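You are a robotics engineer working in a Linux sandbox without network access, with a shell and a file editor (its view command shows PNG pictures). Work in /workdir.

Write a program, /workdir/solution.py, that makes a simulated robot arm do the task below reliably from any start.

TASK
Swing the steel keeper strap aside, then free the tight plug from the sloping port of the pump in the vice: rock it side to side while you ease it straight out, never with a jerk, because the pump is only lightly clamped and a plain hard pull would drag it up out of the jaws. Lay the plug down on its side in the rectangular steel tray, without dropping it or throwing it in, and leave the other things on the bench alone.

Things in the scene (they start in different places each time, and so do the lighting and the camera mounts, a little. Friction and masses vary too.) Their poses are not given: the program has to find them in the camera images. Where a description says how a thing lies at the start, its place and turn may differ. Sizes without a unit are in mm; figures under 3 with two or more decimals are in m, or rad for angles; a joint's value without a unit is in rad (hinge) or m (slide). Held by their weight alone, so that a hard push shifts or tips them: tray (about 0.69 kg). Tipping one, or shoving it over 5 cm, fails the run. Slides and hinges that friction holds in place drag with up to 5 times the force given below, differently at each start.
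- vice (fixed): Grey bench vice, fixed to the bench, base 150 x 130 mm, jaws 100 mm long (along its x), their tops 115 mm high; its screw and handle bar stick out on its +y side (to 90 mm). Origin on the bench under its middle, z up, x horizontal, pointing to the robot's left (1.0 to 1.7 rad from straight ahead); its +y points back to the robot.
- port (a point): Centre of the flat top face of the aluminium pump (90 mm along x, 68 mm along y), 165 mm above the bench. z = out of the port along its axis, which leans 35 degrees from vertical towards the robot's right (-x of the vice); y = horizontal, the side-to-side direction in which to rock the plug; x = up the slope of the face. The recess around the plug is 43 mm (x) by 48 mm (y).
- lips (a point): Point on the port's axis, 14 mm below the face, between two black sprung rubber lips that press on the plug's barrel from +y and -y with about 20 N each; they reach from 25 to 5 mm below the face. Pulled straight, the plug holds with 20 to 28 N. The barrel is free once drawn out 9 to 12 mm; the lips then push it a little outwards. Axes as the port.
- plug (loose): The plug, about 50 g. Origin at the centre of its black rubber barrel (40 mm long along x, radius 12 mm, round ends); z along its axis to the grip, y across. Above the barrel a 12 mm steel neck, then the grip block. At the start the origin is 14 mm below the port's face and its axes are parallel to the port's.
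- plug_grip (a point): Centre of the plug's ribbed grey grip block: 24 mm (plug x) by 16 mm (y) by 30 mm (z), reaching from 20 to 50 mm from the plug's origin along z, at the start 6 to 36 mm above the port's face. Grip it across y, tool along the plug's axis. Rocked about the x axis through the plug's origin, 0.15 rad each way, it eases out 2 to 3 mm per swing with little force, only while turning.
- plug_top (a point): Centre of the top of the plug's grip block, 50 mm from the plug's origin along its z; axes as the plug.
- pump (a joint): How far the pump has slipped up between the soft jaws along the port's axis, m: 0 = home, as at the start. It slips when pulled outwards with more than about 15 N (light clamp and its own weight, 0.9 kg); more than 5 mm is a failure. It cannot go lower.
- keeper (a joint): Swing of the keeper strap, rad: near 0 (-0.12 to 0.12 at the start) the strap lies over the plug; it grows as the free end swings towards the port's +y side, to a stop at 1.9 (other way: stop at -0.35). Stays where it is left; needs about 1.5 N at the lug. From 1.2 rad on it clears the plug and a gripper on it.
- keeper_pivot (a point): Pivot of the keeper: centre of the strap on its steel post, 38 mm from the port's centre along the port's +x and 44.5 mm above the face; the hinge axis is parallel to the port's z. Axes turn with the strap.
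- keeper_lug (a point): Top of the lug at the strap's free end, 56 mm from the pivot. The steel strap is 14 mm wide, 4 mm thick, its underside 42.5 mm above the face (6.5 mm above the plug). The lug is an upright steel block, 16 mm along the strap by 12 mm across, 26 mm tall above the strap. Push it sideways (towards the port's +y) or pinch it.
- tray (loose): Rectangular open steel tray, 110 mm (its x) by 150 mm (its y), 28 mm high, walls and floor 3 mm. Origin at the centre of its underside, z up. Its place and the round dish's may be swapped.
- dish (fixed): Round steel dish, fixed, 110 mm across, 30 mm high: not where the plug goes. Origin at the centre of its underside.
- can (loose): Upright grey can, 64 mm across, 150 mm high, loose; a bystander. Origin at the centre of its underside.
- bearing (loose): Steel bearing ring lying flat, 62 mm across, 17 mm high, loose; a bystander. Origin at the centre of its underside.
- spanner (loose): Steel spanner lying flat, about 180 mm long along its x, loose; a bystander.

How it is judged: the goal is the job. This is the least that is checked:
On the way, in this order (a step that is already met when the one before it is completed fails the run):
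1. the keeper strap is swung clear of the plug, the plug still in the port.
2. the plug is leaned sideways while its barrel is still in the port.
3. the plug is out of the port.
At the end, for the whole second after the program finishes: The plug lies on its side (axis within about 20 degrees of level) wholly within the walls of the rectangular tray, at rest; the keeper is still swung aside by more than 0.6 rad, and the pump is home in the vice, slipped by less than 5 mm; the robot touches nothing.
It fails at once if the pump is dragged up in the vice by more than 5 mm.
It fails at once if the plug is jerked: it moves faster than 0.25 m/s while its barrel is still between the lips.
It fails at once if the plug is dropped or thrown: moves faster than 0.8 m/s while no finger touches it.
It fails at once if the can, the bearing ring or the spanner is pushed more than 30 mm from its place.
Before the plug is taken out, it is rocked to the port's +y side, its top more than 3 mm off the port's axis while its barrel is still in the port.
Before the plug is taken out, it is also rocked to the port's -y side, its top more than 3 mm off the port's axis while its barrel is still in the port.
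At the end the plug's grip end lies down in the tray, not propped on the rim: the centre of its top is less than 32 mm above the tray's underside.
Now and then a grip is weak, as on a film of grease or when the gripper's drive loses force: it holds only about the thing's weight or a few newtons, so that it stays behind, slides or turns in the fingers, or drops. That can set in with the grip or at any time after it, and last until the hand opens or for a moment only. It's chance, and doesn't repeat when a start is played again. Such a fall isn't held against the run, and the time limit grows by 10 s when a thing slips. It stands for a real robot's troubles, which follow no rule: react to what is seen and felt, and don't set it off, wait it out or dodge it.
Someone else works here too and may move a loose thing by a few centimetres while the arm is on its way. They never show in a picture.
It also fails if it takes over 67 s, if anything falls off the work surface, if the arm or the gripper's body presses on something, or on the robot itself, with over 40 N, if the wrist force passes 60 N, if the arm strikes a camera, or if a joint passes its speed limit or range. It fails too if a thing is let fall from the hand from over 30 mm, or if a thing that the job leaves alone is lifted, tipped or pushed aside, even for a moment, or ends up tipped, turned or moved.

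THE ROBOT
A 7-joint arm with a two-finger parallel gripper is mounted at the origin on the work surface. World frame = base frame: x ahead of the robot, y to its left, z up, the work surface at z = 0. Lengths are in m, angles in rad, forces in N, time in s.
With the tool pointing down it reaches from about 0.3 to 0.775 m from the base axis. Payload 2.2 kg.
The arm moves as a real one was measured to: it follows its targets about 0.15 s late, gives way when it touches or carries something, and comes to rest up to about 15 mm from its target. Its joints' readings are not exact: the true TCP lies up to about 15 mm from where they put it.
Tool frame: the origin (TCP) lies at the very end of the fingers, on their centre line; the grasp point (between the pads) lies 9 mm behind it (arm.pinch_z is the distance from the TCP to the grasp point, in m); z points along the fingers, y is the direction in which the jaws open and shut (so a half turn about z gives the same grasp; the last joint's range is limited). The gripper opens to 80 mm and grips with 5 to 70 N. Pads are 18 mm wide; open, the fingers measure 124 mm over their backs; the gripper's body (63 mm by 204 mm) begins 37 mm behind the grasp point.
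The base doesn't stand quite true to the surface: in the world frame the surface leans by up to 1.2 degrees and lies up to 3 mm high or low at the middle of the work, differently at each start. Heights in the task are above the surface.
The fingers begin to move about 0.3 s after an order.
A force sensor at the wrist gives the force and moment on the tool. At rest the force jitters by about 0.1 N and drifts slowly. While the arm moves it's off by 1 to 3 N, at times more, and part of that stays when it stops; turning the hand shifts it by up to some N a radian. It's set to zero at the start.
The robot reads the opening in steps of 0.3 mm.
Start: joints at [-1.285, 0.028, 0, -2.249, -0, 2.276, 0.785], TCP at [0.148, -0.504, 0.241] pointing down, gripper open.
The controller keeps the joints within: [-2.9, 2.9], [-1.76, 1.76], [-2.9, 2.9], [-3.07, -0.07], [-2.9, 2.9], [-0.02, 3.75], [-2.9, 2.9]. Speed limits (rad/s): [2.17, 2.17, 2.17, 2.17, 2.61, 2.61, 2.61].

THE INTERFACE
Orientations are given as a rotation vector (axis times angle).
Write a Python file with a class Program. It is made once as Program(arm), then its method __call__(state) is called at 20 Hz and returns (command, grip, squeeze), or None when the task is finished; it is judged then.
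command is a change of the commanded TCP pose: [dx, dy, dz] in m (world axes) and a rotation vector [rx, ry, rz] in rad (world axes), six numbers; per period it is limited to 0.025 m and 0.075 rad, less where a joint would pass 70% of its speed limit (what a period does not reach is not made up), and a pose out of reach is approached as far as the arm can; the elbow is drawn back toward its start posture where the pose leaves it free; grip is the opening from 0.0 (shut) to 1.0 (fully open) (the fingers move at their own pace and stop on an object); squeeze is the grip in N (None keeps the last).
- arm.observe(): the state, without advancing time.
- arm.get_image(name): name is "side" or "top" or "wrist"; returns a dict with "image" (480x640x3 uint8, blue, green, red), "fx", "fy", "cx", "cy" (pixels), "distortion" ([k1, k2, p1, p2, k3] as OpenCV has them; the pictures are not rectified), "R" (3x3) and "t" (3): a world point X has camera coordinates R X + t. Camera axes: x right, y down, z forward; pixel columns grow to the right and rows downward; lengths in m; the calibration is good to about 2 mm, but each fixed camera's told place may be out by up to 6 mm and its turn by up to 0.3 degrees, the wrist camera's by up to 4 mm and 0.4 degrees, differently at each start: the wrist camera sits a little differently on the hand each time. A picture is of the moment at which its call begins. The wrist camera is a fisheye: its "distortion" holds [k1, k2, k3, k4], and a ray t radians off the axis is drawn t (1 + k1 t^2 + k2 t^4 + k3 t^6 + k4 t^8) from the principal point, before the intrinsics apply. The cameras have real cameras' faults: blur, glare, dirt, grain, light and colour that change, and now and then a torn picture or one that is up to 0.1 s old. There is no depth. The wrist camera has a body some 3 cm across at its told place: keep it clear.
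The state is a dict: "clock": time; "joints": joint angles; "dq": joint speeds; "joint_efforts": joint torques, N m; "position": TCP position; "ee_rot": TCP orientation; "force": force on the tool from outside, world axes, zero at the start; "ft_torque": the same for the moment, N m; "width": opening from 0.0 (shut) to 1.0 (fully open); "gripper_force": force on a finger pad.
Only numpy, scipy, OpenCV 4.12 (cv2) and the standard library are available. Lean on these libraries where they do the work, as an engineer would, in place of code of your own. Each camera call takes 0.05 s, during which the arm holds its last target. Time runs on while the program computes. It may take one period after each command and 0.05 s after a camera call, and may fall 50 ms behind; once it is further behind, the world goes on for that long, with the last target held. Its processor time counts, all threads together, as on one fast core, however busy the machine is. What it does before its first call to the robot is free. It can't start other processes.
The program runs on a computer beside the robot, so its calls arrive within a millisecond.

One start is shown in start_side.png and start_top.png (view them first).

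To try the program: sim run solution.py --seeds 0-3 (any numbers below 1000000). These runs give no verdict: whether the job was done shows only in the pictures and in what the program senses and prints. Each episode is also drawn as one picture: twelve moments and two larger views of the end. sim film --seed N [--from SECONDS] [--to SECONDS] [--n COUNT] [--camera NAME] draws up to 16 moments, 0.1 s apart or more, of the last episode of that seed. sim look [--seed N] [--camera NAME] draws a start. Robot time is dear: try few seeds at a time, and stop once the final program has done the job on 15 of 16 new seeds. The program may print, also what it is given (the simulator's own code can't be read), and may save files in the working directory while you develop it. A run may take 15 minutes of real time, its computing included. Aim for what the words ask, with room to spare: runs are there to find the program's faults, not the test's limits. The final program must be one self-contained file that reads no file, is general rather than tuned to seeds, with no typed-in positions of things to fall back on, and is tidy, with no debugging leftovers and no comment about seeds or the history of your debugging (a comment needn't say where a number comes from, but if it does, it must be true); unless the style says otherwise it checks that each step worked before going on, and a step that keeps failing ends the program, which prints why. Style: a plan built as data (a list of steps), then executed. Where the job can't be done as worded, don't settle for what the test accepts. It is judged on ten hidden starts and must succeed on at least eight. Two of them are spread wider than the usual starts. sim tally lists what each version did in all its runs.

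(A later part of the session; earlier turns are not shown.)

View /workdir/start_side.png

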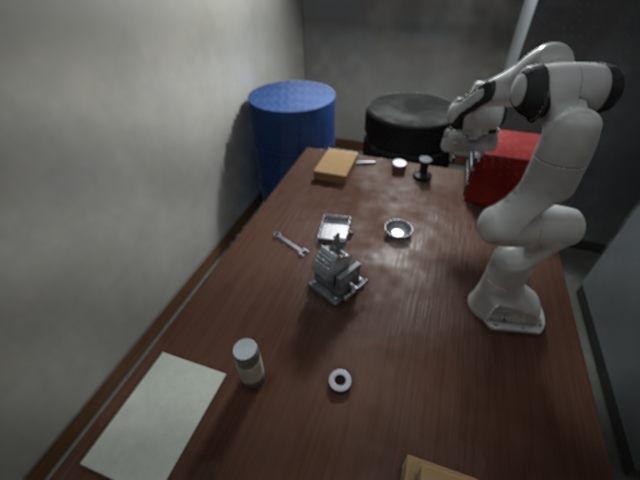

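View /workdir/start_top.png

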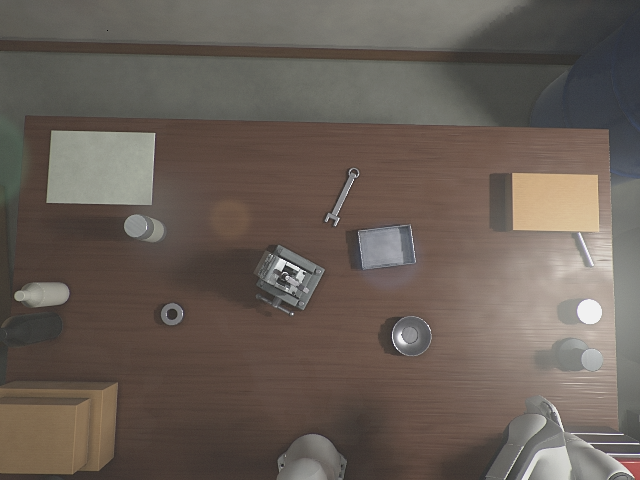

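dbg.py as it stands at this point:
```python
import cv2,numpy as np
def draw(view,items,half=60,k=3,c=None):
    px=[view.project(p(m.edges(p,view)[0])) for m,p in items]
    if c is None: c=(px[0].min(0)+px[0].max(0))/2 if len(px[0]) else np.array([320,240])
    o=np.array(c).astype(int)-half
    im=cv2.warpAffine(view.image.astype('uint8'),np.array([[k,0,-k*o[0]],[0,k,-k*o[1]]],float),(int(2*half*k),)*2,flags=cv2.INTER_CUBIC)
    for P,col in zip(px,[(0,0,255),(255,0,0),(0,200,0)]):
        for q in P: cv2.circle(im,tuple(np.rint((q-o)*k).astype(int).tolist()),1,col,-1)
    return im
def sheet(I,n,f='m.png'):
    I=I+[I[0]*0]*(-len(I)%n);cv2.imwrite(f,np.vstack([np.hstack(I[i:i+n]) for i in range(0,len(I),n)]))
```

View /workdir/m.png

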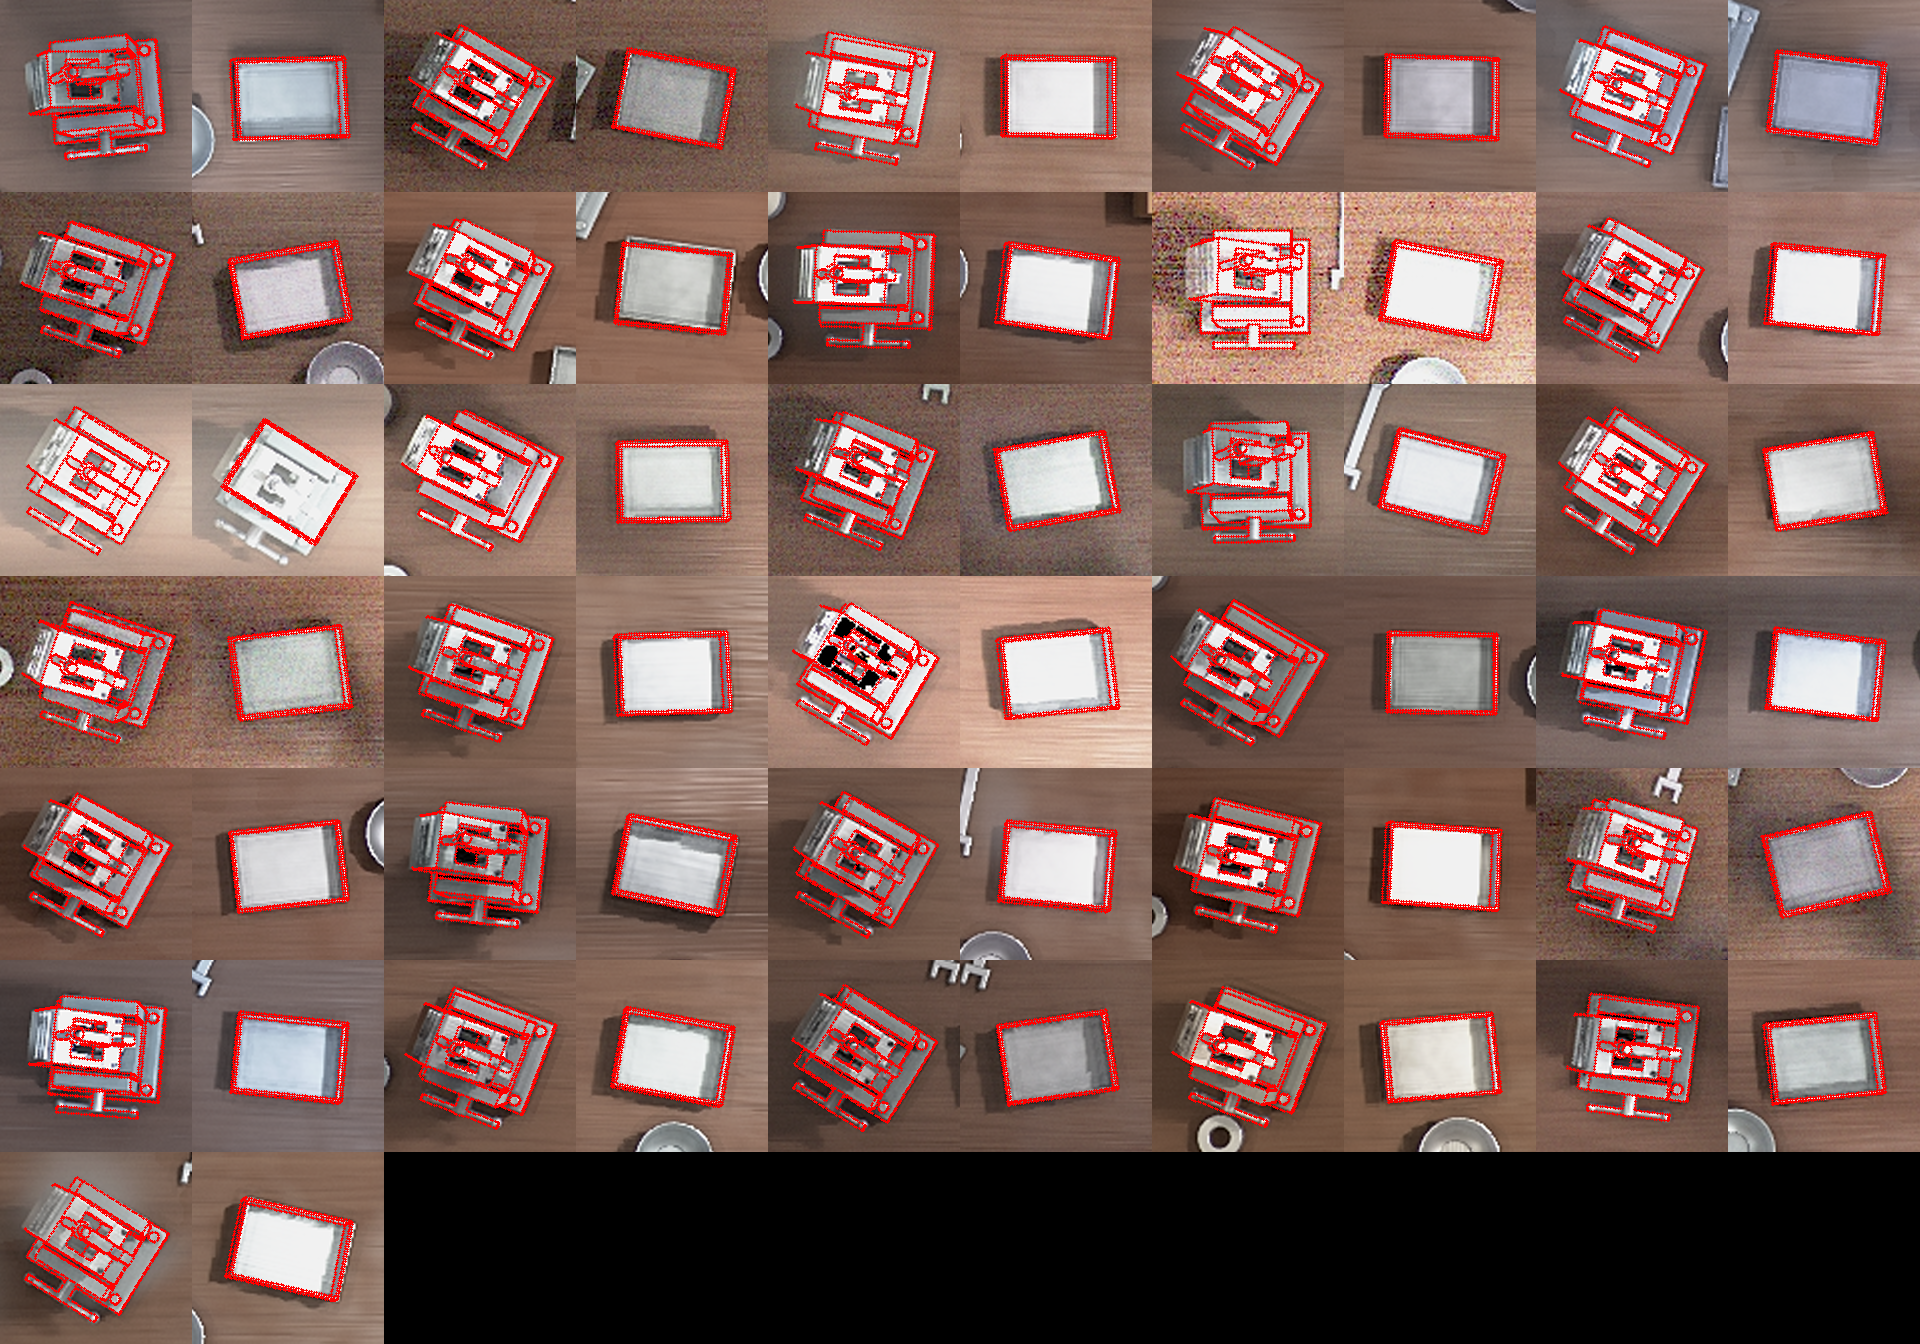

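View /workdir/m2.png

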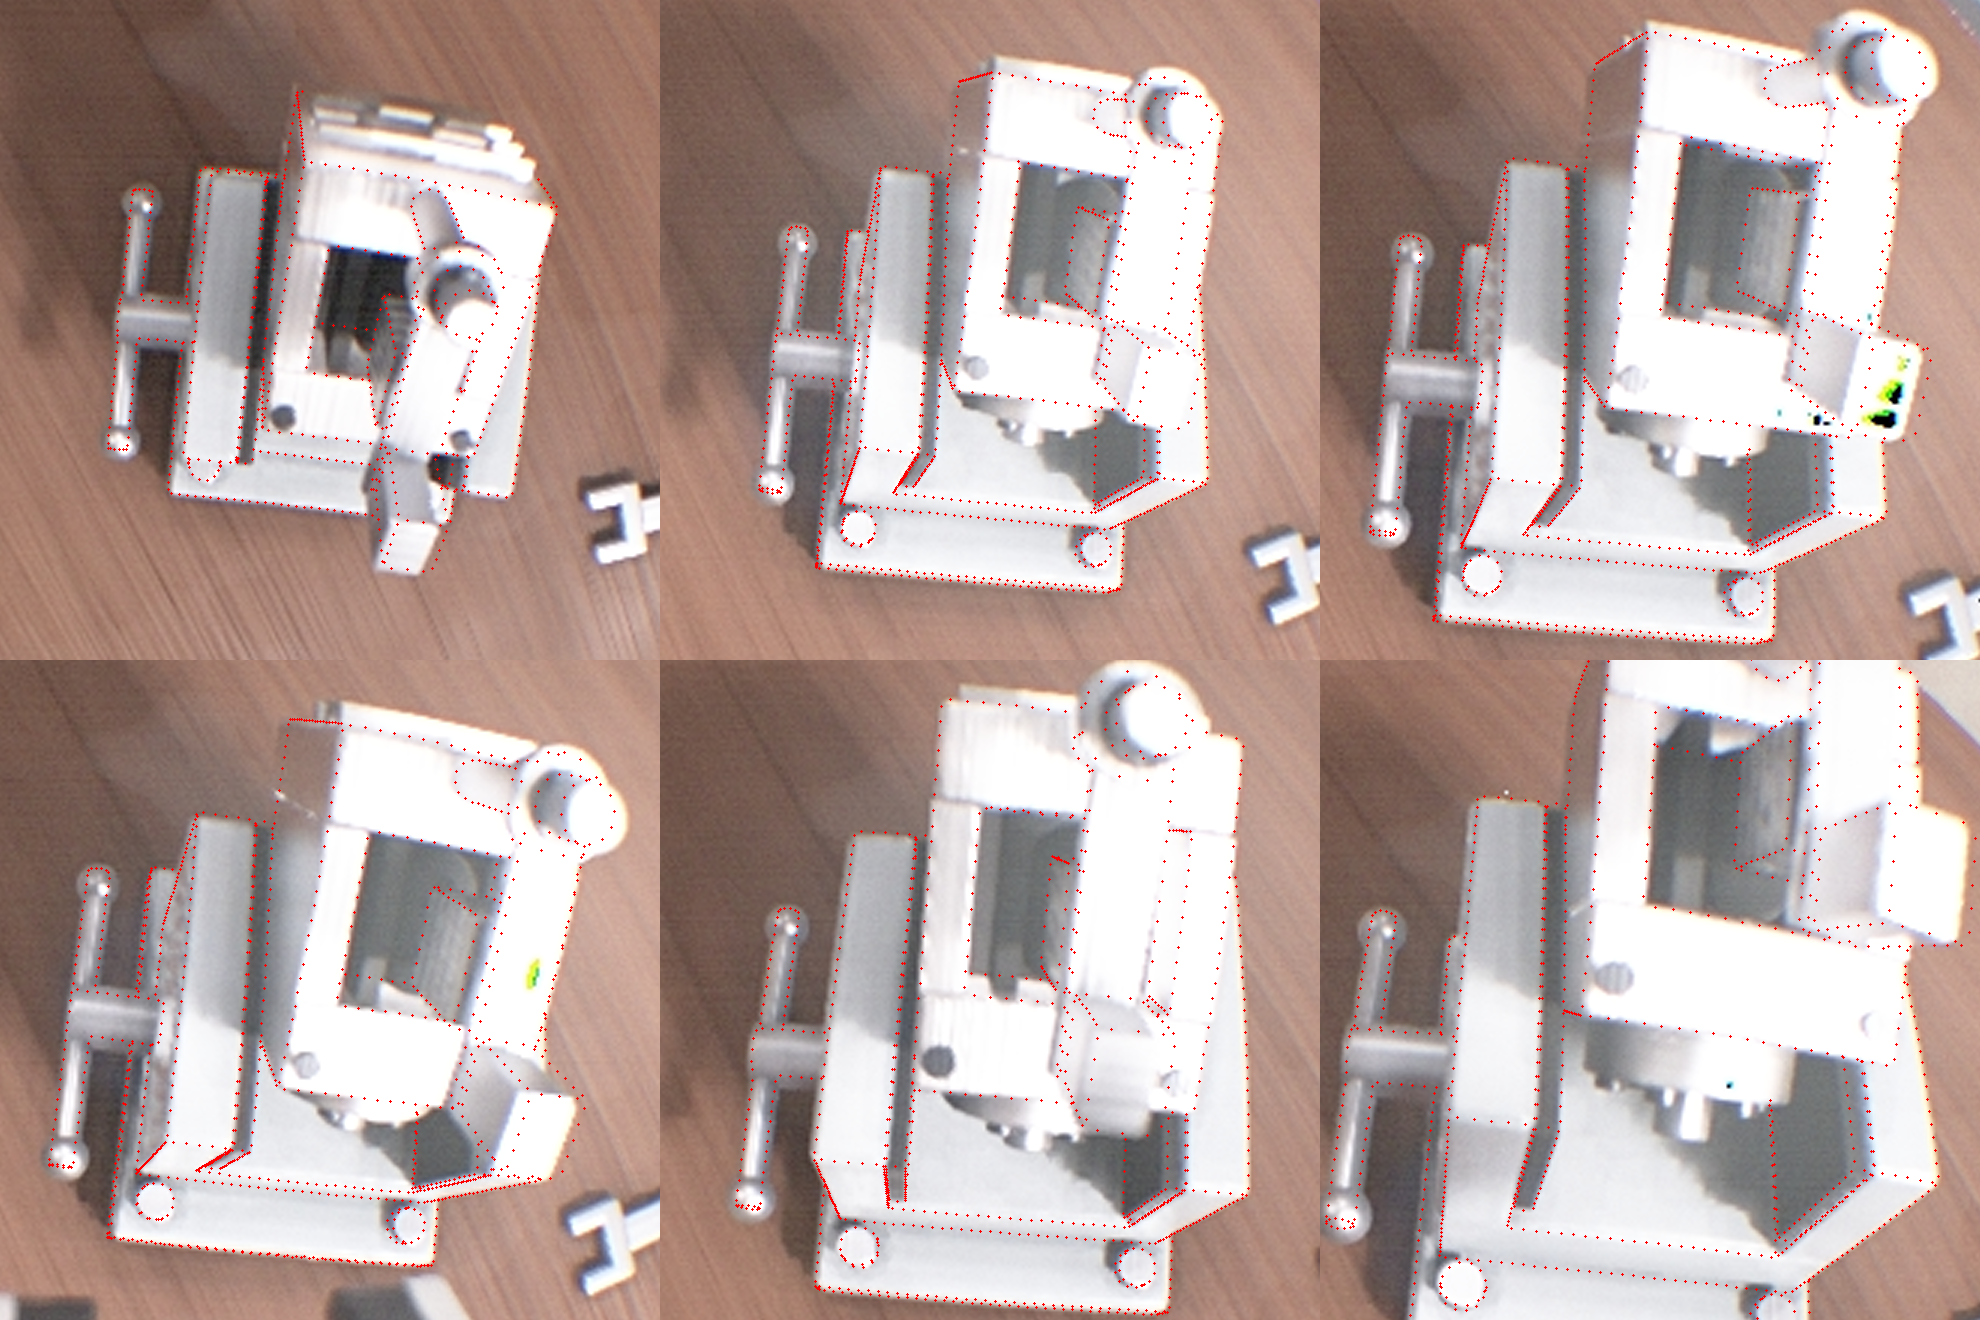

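```bash
cd /workdir; cat > control.py <<'E'


def keeper_angle(view, vice):
    """The swing at which the keeper's edges agree best with the picture."""
    angles = np.arange(-0.35, 1.95, 0.04)
    scores = [agreement(view, KEEPER, vice @ PORT @ keeper_frame(a) @ (PORT @ keeper_frame(0)).inverse())
              for a in angles]
    return float(angles[np.argmax(np.convolve(scores, (0.25, 0.5, 0.25), "same"))])

KEEPER = Model(keeper_solids(0))
VICE_OPEN = Model(VICE_SOLIDS + keeper_solids(1.8, 0.0))

# ------------------------------------------------------------------- the arm

DT = 0.05
FLIP = turn(np.pi * X)          # tool axes pointing into a frame's z, camera on its +x side
FULL_OPENING = 80 * MM


class Robot:
    """Motion primitives. Each is a generator that yields one command per period."""

    def __init__(self, arm):
        self.arm = arm
        self.forces = deque(maxlen=6)
        self.sense(arm.observe())
        self.goal = self.sent = self.pose
        self.recent_goals = deque([self.pose] * 4, maxlen=4)
        self.trim = np.zeros(6)                 # added to the goal to cancel the arm's resting error
        self.opening, self.squeeze = FULL_OPENING, 20.0
        self.force_zero = np.zeros(3)

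    def sense(self, state):
        self.state = state
        self.pose = Pose(state["position"], turn(state["ee_rot"]))
        self.width = state["width"] * FULL_OPENING
        self.forces.append(np.array(state["force"]))

    @property
    def force(self):
        return np.mean(list(self.forces)[-2:], 0) - self.force_zero

    def tare(self):
        self.force_zero = np.mean(self.forces, 0)

    def command(self, goal, trim_gain=0.0):
        self.trim += trim_gain * self.pose.step_to(self.recent_goals[0])
        self.goal = goal
        self.recent_goals.append(goal)
        step = self.sent.step_to(goal.moved(self.trim))
        step = np.r_[capped(step[:3], 0.024), capped(step[3:], 0.072)]
        self.sent = self.sent.moved(step)
        return step, self.opening / FULL_OPENING, self.squeeze

    def wait(self, seconds):
        for _ in range(round(seconds / DT)):
            yield self.command(self.goal)

    def move(self, goal, speed=0.25, spin=0.9, trim_gain=0.0, until=None):
        """Move in a straight line; return True if `until()` stopped the move."""
        start, step = self.goal, self.goal.step_to(goal)
        distance, angle = np.linalg.norm(step[:3]), np.linalg.norm(step[3:])
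        count = int(max(distance / speed, angle / spin, 2.2 * distance ** 0.5, 0.2) / DT)
        for u in np.arange(1, count + 1) / count:
            if until and until():
                return True
            yield self.command(start.moved(step * u * u * (3 - 2 * u)), trim_gain)
        return False

    def settle(self, tolerance=1.0 * MM, seconds=1.2):
        """Trim until the measured pose is on the goal."""
        yield from self.wait(0.15)
        for _ in range(round(seconds / DT)):
            error = self.pose.step_to(self.goal)
            if np.linalg.norm(error[:3]) < tolerance and np.linalg.norm(error[3:]) < 12 * tolerance:
                return
            yield self.command(self.goal, 0.14)

    def look(self, name):
        """Stand still and take a picture."""
        if name == "wrist":
            for _ in range(20):
                yield self.command(self.goal)
                if np.abs(self.state["dq"]).max() < 0.015:
                    break
        shots = [self.arm.get_image(name) for _ in range(3)]
        self.sense(self.arm.observe())
        return View(shots, self.pose if name == "wrist" else None)


class StepFailed(Exception):
    pass


class Job:
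    def __init__(self, robot):
        self.robot = robot
        self.vice = self.tray = None
        self.keeper = 0.0

    @property
    def port(self):
        return self.vice @ PORT

    def at_port(self, x, y, z):
        return self.port @ at_mm(x, y, z, FLIP)

    def survey(self):
        r = self.robot
        top = yield from r.look("top")
        self.vice = find_from_above(top, VICE_SHUT, (.33, .76), (-.17, .36), 1.35, .6).pose
        self.tray = find_from_above(top, TRAY, (.28, .76), (-.5, self.vice.p[1] - .1), 0, .7).pose

    def measure(self):
        r = self.robot
        goal = self.at_port(-25, -20, 110)
        yield from r.move(goal.shifted(0.03 * Z), 0.3)
        yield from r.move(goal)
        view = yield from r.look("wrist")
        m = find_near(view, VICE_SHUT, self.vice, 50)
        print('vice', m.score, self.vice.step_to(m.pose))
        self.vice = m.pose
        self.keeper = keeper_angle(view, self.vice)
        print('keeper', self.keeper)

    def pusher(self, angle, gap=0.0, height=56):
        face = keeper_frame(angle)(np.array([-56, -6 - gap, 0]) * MM) / MM
        return self.at_port(face[0] - 9 * np.tanh(3 * np.sin(angle) + 0.2), face[1] - 15 * np.tanh(2.5 * np.cos(angle) + 0.3), height)

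    def swing(self):
        r = self.robot
        r.opening = 0
        yield from r.move(self.pusher(self.keeper, 10, 85))
        yield from r.settle(2 * MM)
        while r.width > 2 * MM:
            yield from r.wait(DT)
        yield from r.look("wrist")
        r.tare()
        hit = yield from r.move(self.pusher(self.keeper, 10), 0.05, trim_gain=0.08, until=lambda: np.linalg.norm(r.force) > 7)
        print('hit', hit)
        yield from r.move(self.pusher(self.keeper), 0.03, trim_gain=0.08)
        for a in np.r_[np.arange(self.keeper, 1.8, 0.035), [1.8] * 8]:
            yield r.command(self.pusher(a), 0.1)
            if np.linalg.norm(r.force) > 18:
                break
        r.trim[:3] = r.trim[:3] * 0
        yield from r.move(self.pusher(a, 6))
        yield from r.move(self.pusher(a, 8, 88))
        r.opening = 44 * MM
        yield from r.move(self.at_port(-5, 0, 80))

    def grip(self):
        r = self.robot
        yield from r.move(self.at_port(0, 0, 52))
        yield from r.settle(2 * MM)
        view = yield from r.look("wrist")
        m = find_near(view, VICE_OPEN, self.vice, 16)
        print('vice', m.score, self.port.step_to(m.pose @ PORT))
        self.vice = m.pose
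        self.keeper = keeper_angle(view, self.vice)
        print('keeper', self.keeper)
        if self.keeper < 1.4: raise StepFailed
        r.tare()
        hit = yield from r.move(self.at_port(0, 0, 14), 0.05, trim_gain=0.08, until=lambda: np.linalg.norm(r.force) > 7)
        yield from r.settle(0.7 * MM)
        print('hit', hit, r.force)
        r.opening, r.squeeze = 0, 40
        yield from r.wait(0.3)
        r.tare()
        yield from r.wait(0.8)
        print('width', r.width, r.force, r.state['gripper_force'])
        yield from r.look("wrist")

    def rock(self):
        r = self.robot
        centre = self.port @ at_mm(z=-14)
        hold = centre.inverse() @ r.goal
        tip = hold.inverse().p
        start = r.pose(tip)
        give = np.zeros(3)
        for i in range(300):
            t = i * DT
            force = r.force @ centre.R
            out = (r.pose(tip) - start) @ centre.R[:, 2]
            give[:2] += force[:2] * 0.06 * MM
            give[2] += np.clip((6.0 + force[2]) * 0.12, -1.5, 0.4) * MM
            angle = 0.19 * np.sin(2 * np.pi * t / 2.0)
            yield r.command(centre @ Pose(give, turn(angle * X)) @ hold)
            if out > 16 * MM and abs(angle) < 0.02:
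                break
        print('rocked', t, out, r.width)
        yield from r.move(r.goal.shifted(centre.R[:, 2] * (55 * MM - out)), 0.04)
        yield from r.look("wrist")

    def over_tray(self, along, height):
        lengthwise = self.tray @ Pose(R=turn(np.pi / 2 * Z))
        return lengthwise @ at_mm(along, 0, height, turn(-np.radians(36) * Y) @ FLIP) @ at_mm(z=8.8)

    def carry(self):
        r = self.robot
        yield from r.move(self.over_tray(-20, 220))
        yield from r.move(self.over_tray(-20, 110))
        view = yield from r.look("wrist")
        m = find_near(view, TRAY, self.tray, 80)
        print('tray', m.score, self.tray.step_to(m.pose))
        self.tray = m.pose

    def lay(self):
        r = self.robot
        yield from r.move(self.over_tray(17, 68))
        yield from r.settle(2 * MM)
        yield from r.look("wrist")
        r.tare()
        for i in range(60):
            yield r.command(r.goal.shifted(-0.8 * MM * Z))
            if r.force[2] > 3:
                break
        height = lambda: self.tray.inverse()(r.pose(-8.8 * MM * Z))[2]
        print('touch', height())
        r.squeeze = 6
        yield from r.wait(0.3)
        ahead = self.tray.R[:, 1]
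        for a in np.linspace(np.radians(24), np.radians(80), 40):
            da = np.radians(56) / 40
            step = -(38.8 * np.cos(a) + 12) * ahead * da - 38.8 * np.sin(a) * Z * da + 0.08 * (r.force[2] - 3) * Z
            yield r.command(r.goal.shifted(step * MM))
        yield from r.wait(0.3)
        print('laid', height(), r.force, r.width)
        yield from r.look("wrist")
        r.opening = 44 * MM
        yield from r.wait(0.8)
        yield from r.move(self.over_tray(-50, 100), 0.1)
        yield from r.look("wrist")


class Program:
    def __init__(self, arm):
        self.robot = Robot(arm)
        self.job = Job(self.robot)
        self.commands = self.run()

    def run(self):
        for n in 'survey measure swing grip rock carry lay'.split():
            print(n, self.robot.state['clock'])
            yield from getattr(self.job, n)()

    def __call__(self, state):
        self.robot.sense(state)
        return next(self.commands, None)
E
cat > hooks.py <<'E'

import pickle as _pk, time as _t
np.set_printoptions(precision=4, suppress=True, linewidth=200)
_V=[];_L=[];_vi=View.__init__;_P=Program;_cur=[None]
def _init(s,shots,tool=None,*a,**k):
    _vi(s,shots,tool,*a,**k);p=_cur[0]
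    _V.append((p.robot.state['clock'],dict(shots[-1],image=s.image.astype('uint8')),tool and (tool.p,tool.R),p.robot.width))
View.__init__=_init
class Program(_P):
    def __init__(s,arm): _cur[0]=s; _V.clear(); _L.clear(); super().__init__(arm); s.f='d/r%d.pkl'%(_t.time_ns()//1000000%10**9); s.n=0; print('LOG',s.f)
    def __call__(s,st):
        out=None
        try: out=super().__call__(st)
        finally:
            r=s.robot;j=s.job;pp=lambda q:q and (q.p,q.R)
            _L.append((st,pp(r.goal),pp(r.sent),r.force,pp(j.vice),pp(j.tray)))
            if out is None or len(_L)>=10 or _V:
                with open(s.f,'ab') as f: _pk.dump((_V,_L),f)
                _V.clear();_L.clear()
        return out
E
cat >> dbg.py <<'E'
import pickle
def load(f):
    V,L=[],[]
    with open(f,'rb') as h:
        while True:
            try: a,b=pickle.load(h)
            except EOFError: return V,L
            V+=a;L+=b
def seedfile(seed):
    import re
    f=None
    for l in open('all.log'):
        m=re.match(r'seed (\d+):',l)
        if m: s=int(m[1])
        if 'LOG d/' in l and s==seed: f=l.split()[-1]
    return f
E
cat > go.sh <<'E'
cat vision.py control.py > solution.py; cat solution.py hooks.py > dev.py; sim run dev.py --seeds $1 | tee -a all.log
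E
cat > tr.py <<'E'
import sys;from solution import *;from dbg import *
np.set_printoptions(precision=1,suppress=True,linewidth=200,floatmode='fixed',sign=' ')
V,L=load(seedfile(int(sys.argv[1])));a,b=map(float,sys.argv[2:4]);k=int(sys.argv[4]);fr=sys.argv[5]
for st,g,s,f,v,t in [l for l in L if a<=l[0]['clock']<=b][::k]:
    F=Pose(*v)@PORT if fr=='p' else Pose(*t);P=F.inverse()@Pose(st['position'],turn(st['ee_rot']));G=F.inverse()@Pose(*g);S=F.inverse()@Pose(*s)
    print(f"{st['clock']:.2f}",'pos',P.p*1e3,'goal',G.p*1e3,'sent',S.p*1e3,'rot',rotvec_of(P.R@FLIP)*100,'F',f@F.R,'w %.1f g %.0f'%(st['width']*80,st['gripper_force']))
E
cat > vw.py <<'E'
import sys;from dbg import *
V,L=load(seedfile(int(sys.argv[1])));I=[]
for t,s,tool,w in V:
    i=s['image'].copy();cv2.putText(i,'%.1f'%t,(5,470),0,.8,(0,0,255),2);I.append(i)
sheet(I,3 if len(I)<13 else 4)
E
bash go.sh 1; python3 vw.py 1
```

View /workdir/m.png

```text
seed 1: ran (39.48 s, 2.48 s of it while the program computed)
  peaks (forces smoothed over 0.04 s; joint_speed as a share of its limit): {'wrist_N': 12.82, 'joint_speed': 0.33}
  printed:
    LOG d/r216887056.pkl
    survey 0.0
    measure 0.15
    vice 0.7008564517791713 [ 0.0031 -0.0207  0.0022 -0.0151  0.0166  0.0007]
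    keeper -0.1100000000000001
    swing 6.225
    hit False
    grip 12.8667
    vice 0.5663585325667284 [-0.0002  0.0016  0.0009 -0.0028  0.0013  0.0021]
    keeper 1.7699999999999987
    hit False [ 0.111  -0.1954  0.3022]
    width 0.015582608695652176 [ 1.6077  0.1527 -0.0521] 39.951955676078796
    rock 16.775
    rocked 7.0 0.024319710443396363 0.015582608695652176
    carry 24.925
    tray 0.7199532443005656 [-0.0054 -0.023   0.0127 -0.0016 -0.0036  0.0002]
    lay 29.025
    touch 0.04204697864399301
    laid 0.009391150811297736 [-0.6217  1.4748  3.2284] 0.015900621118012423
seed 1 drawn, picture: /workdir/pics/film_3_1.png
1 run
```

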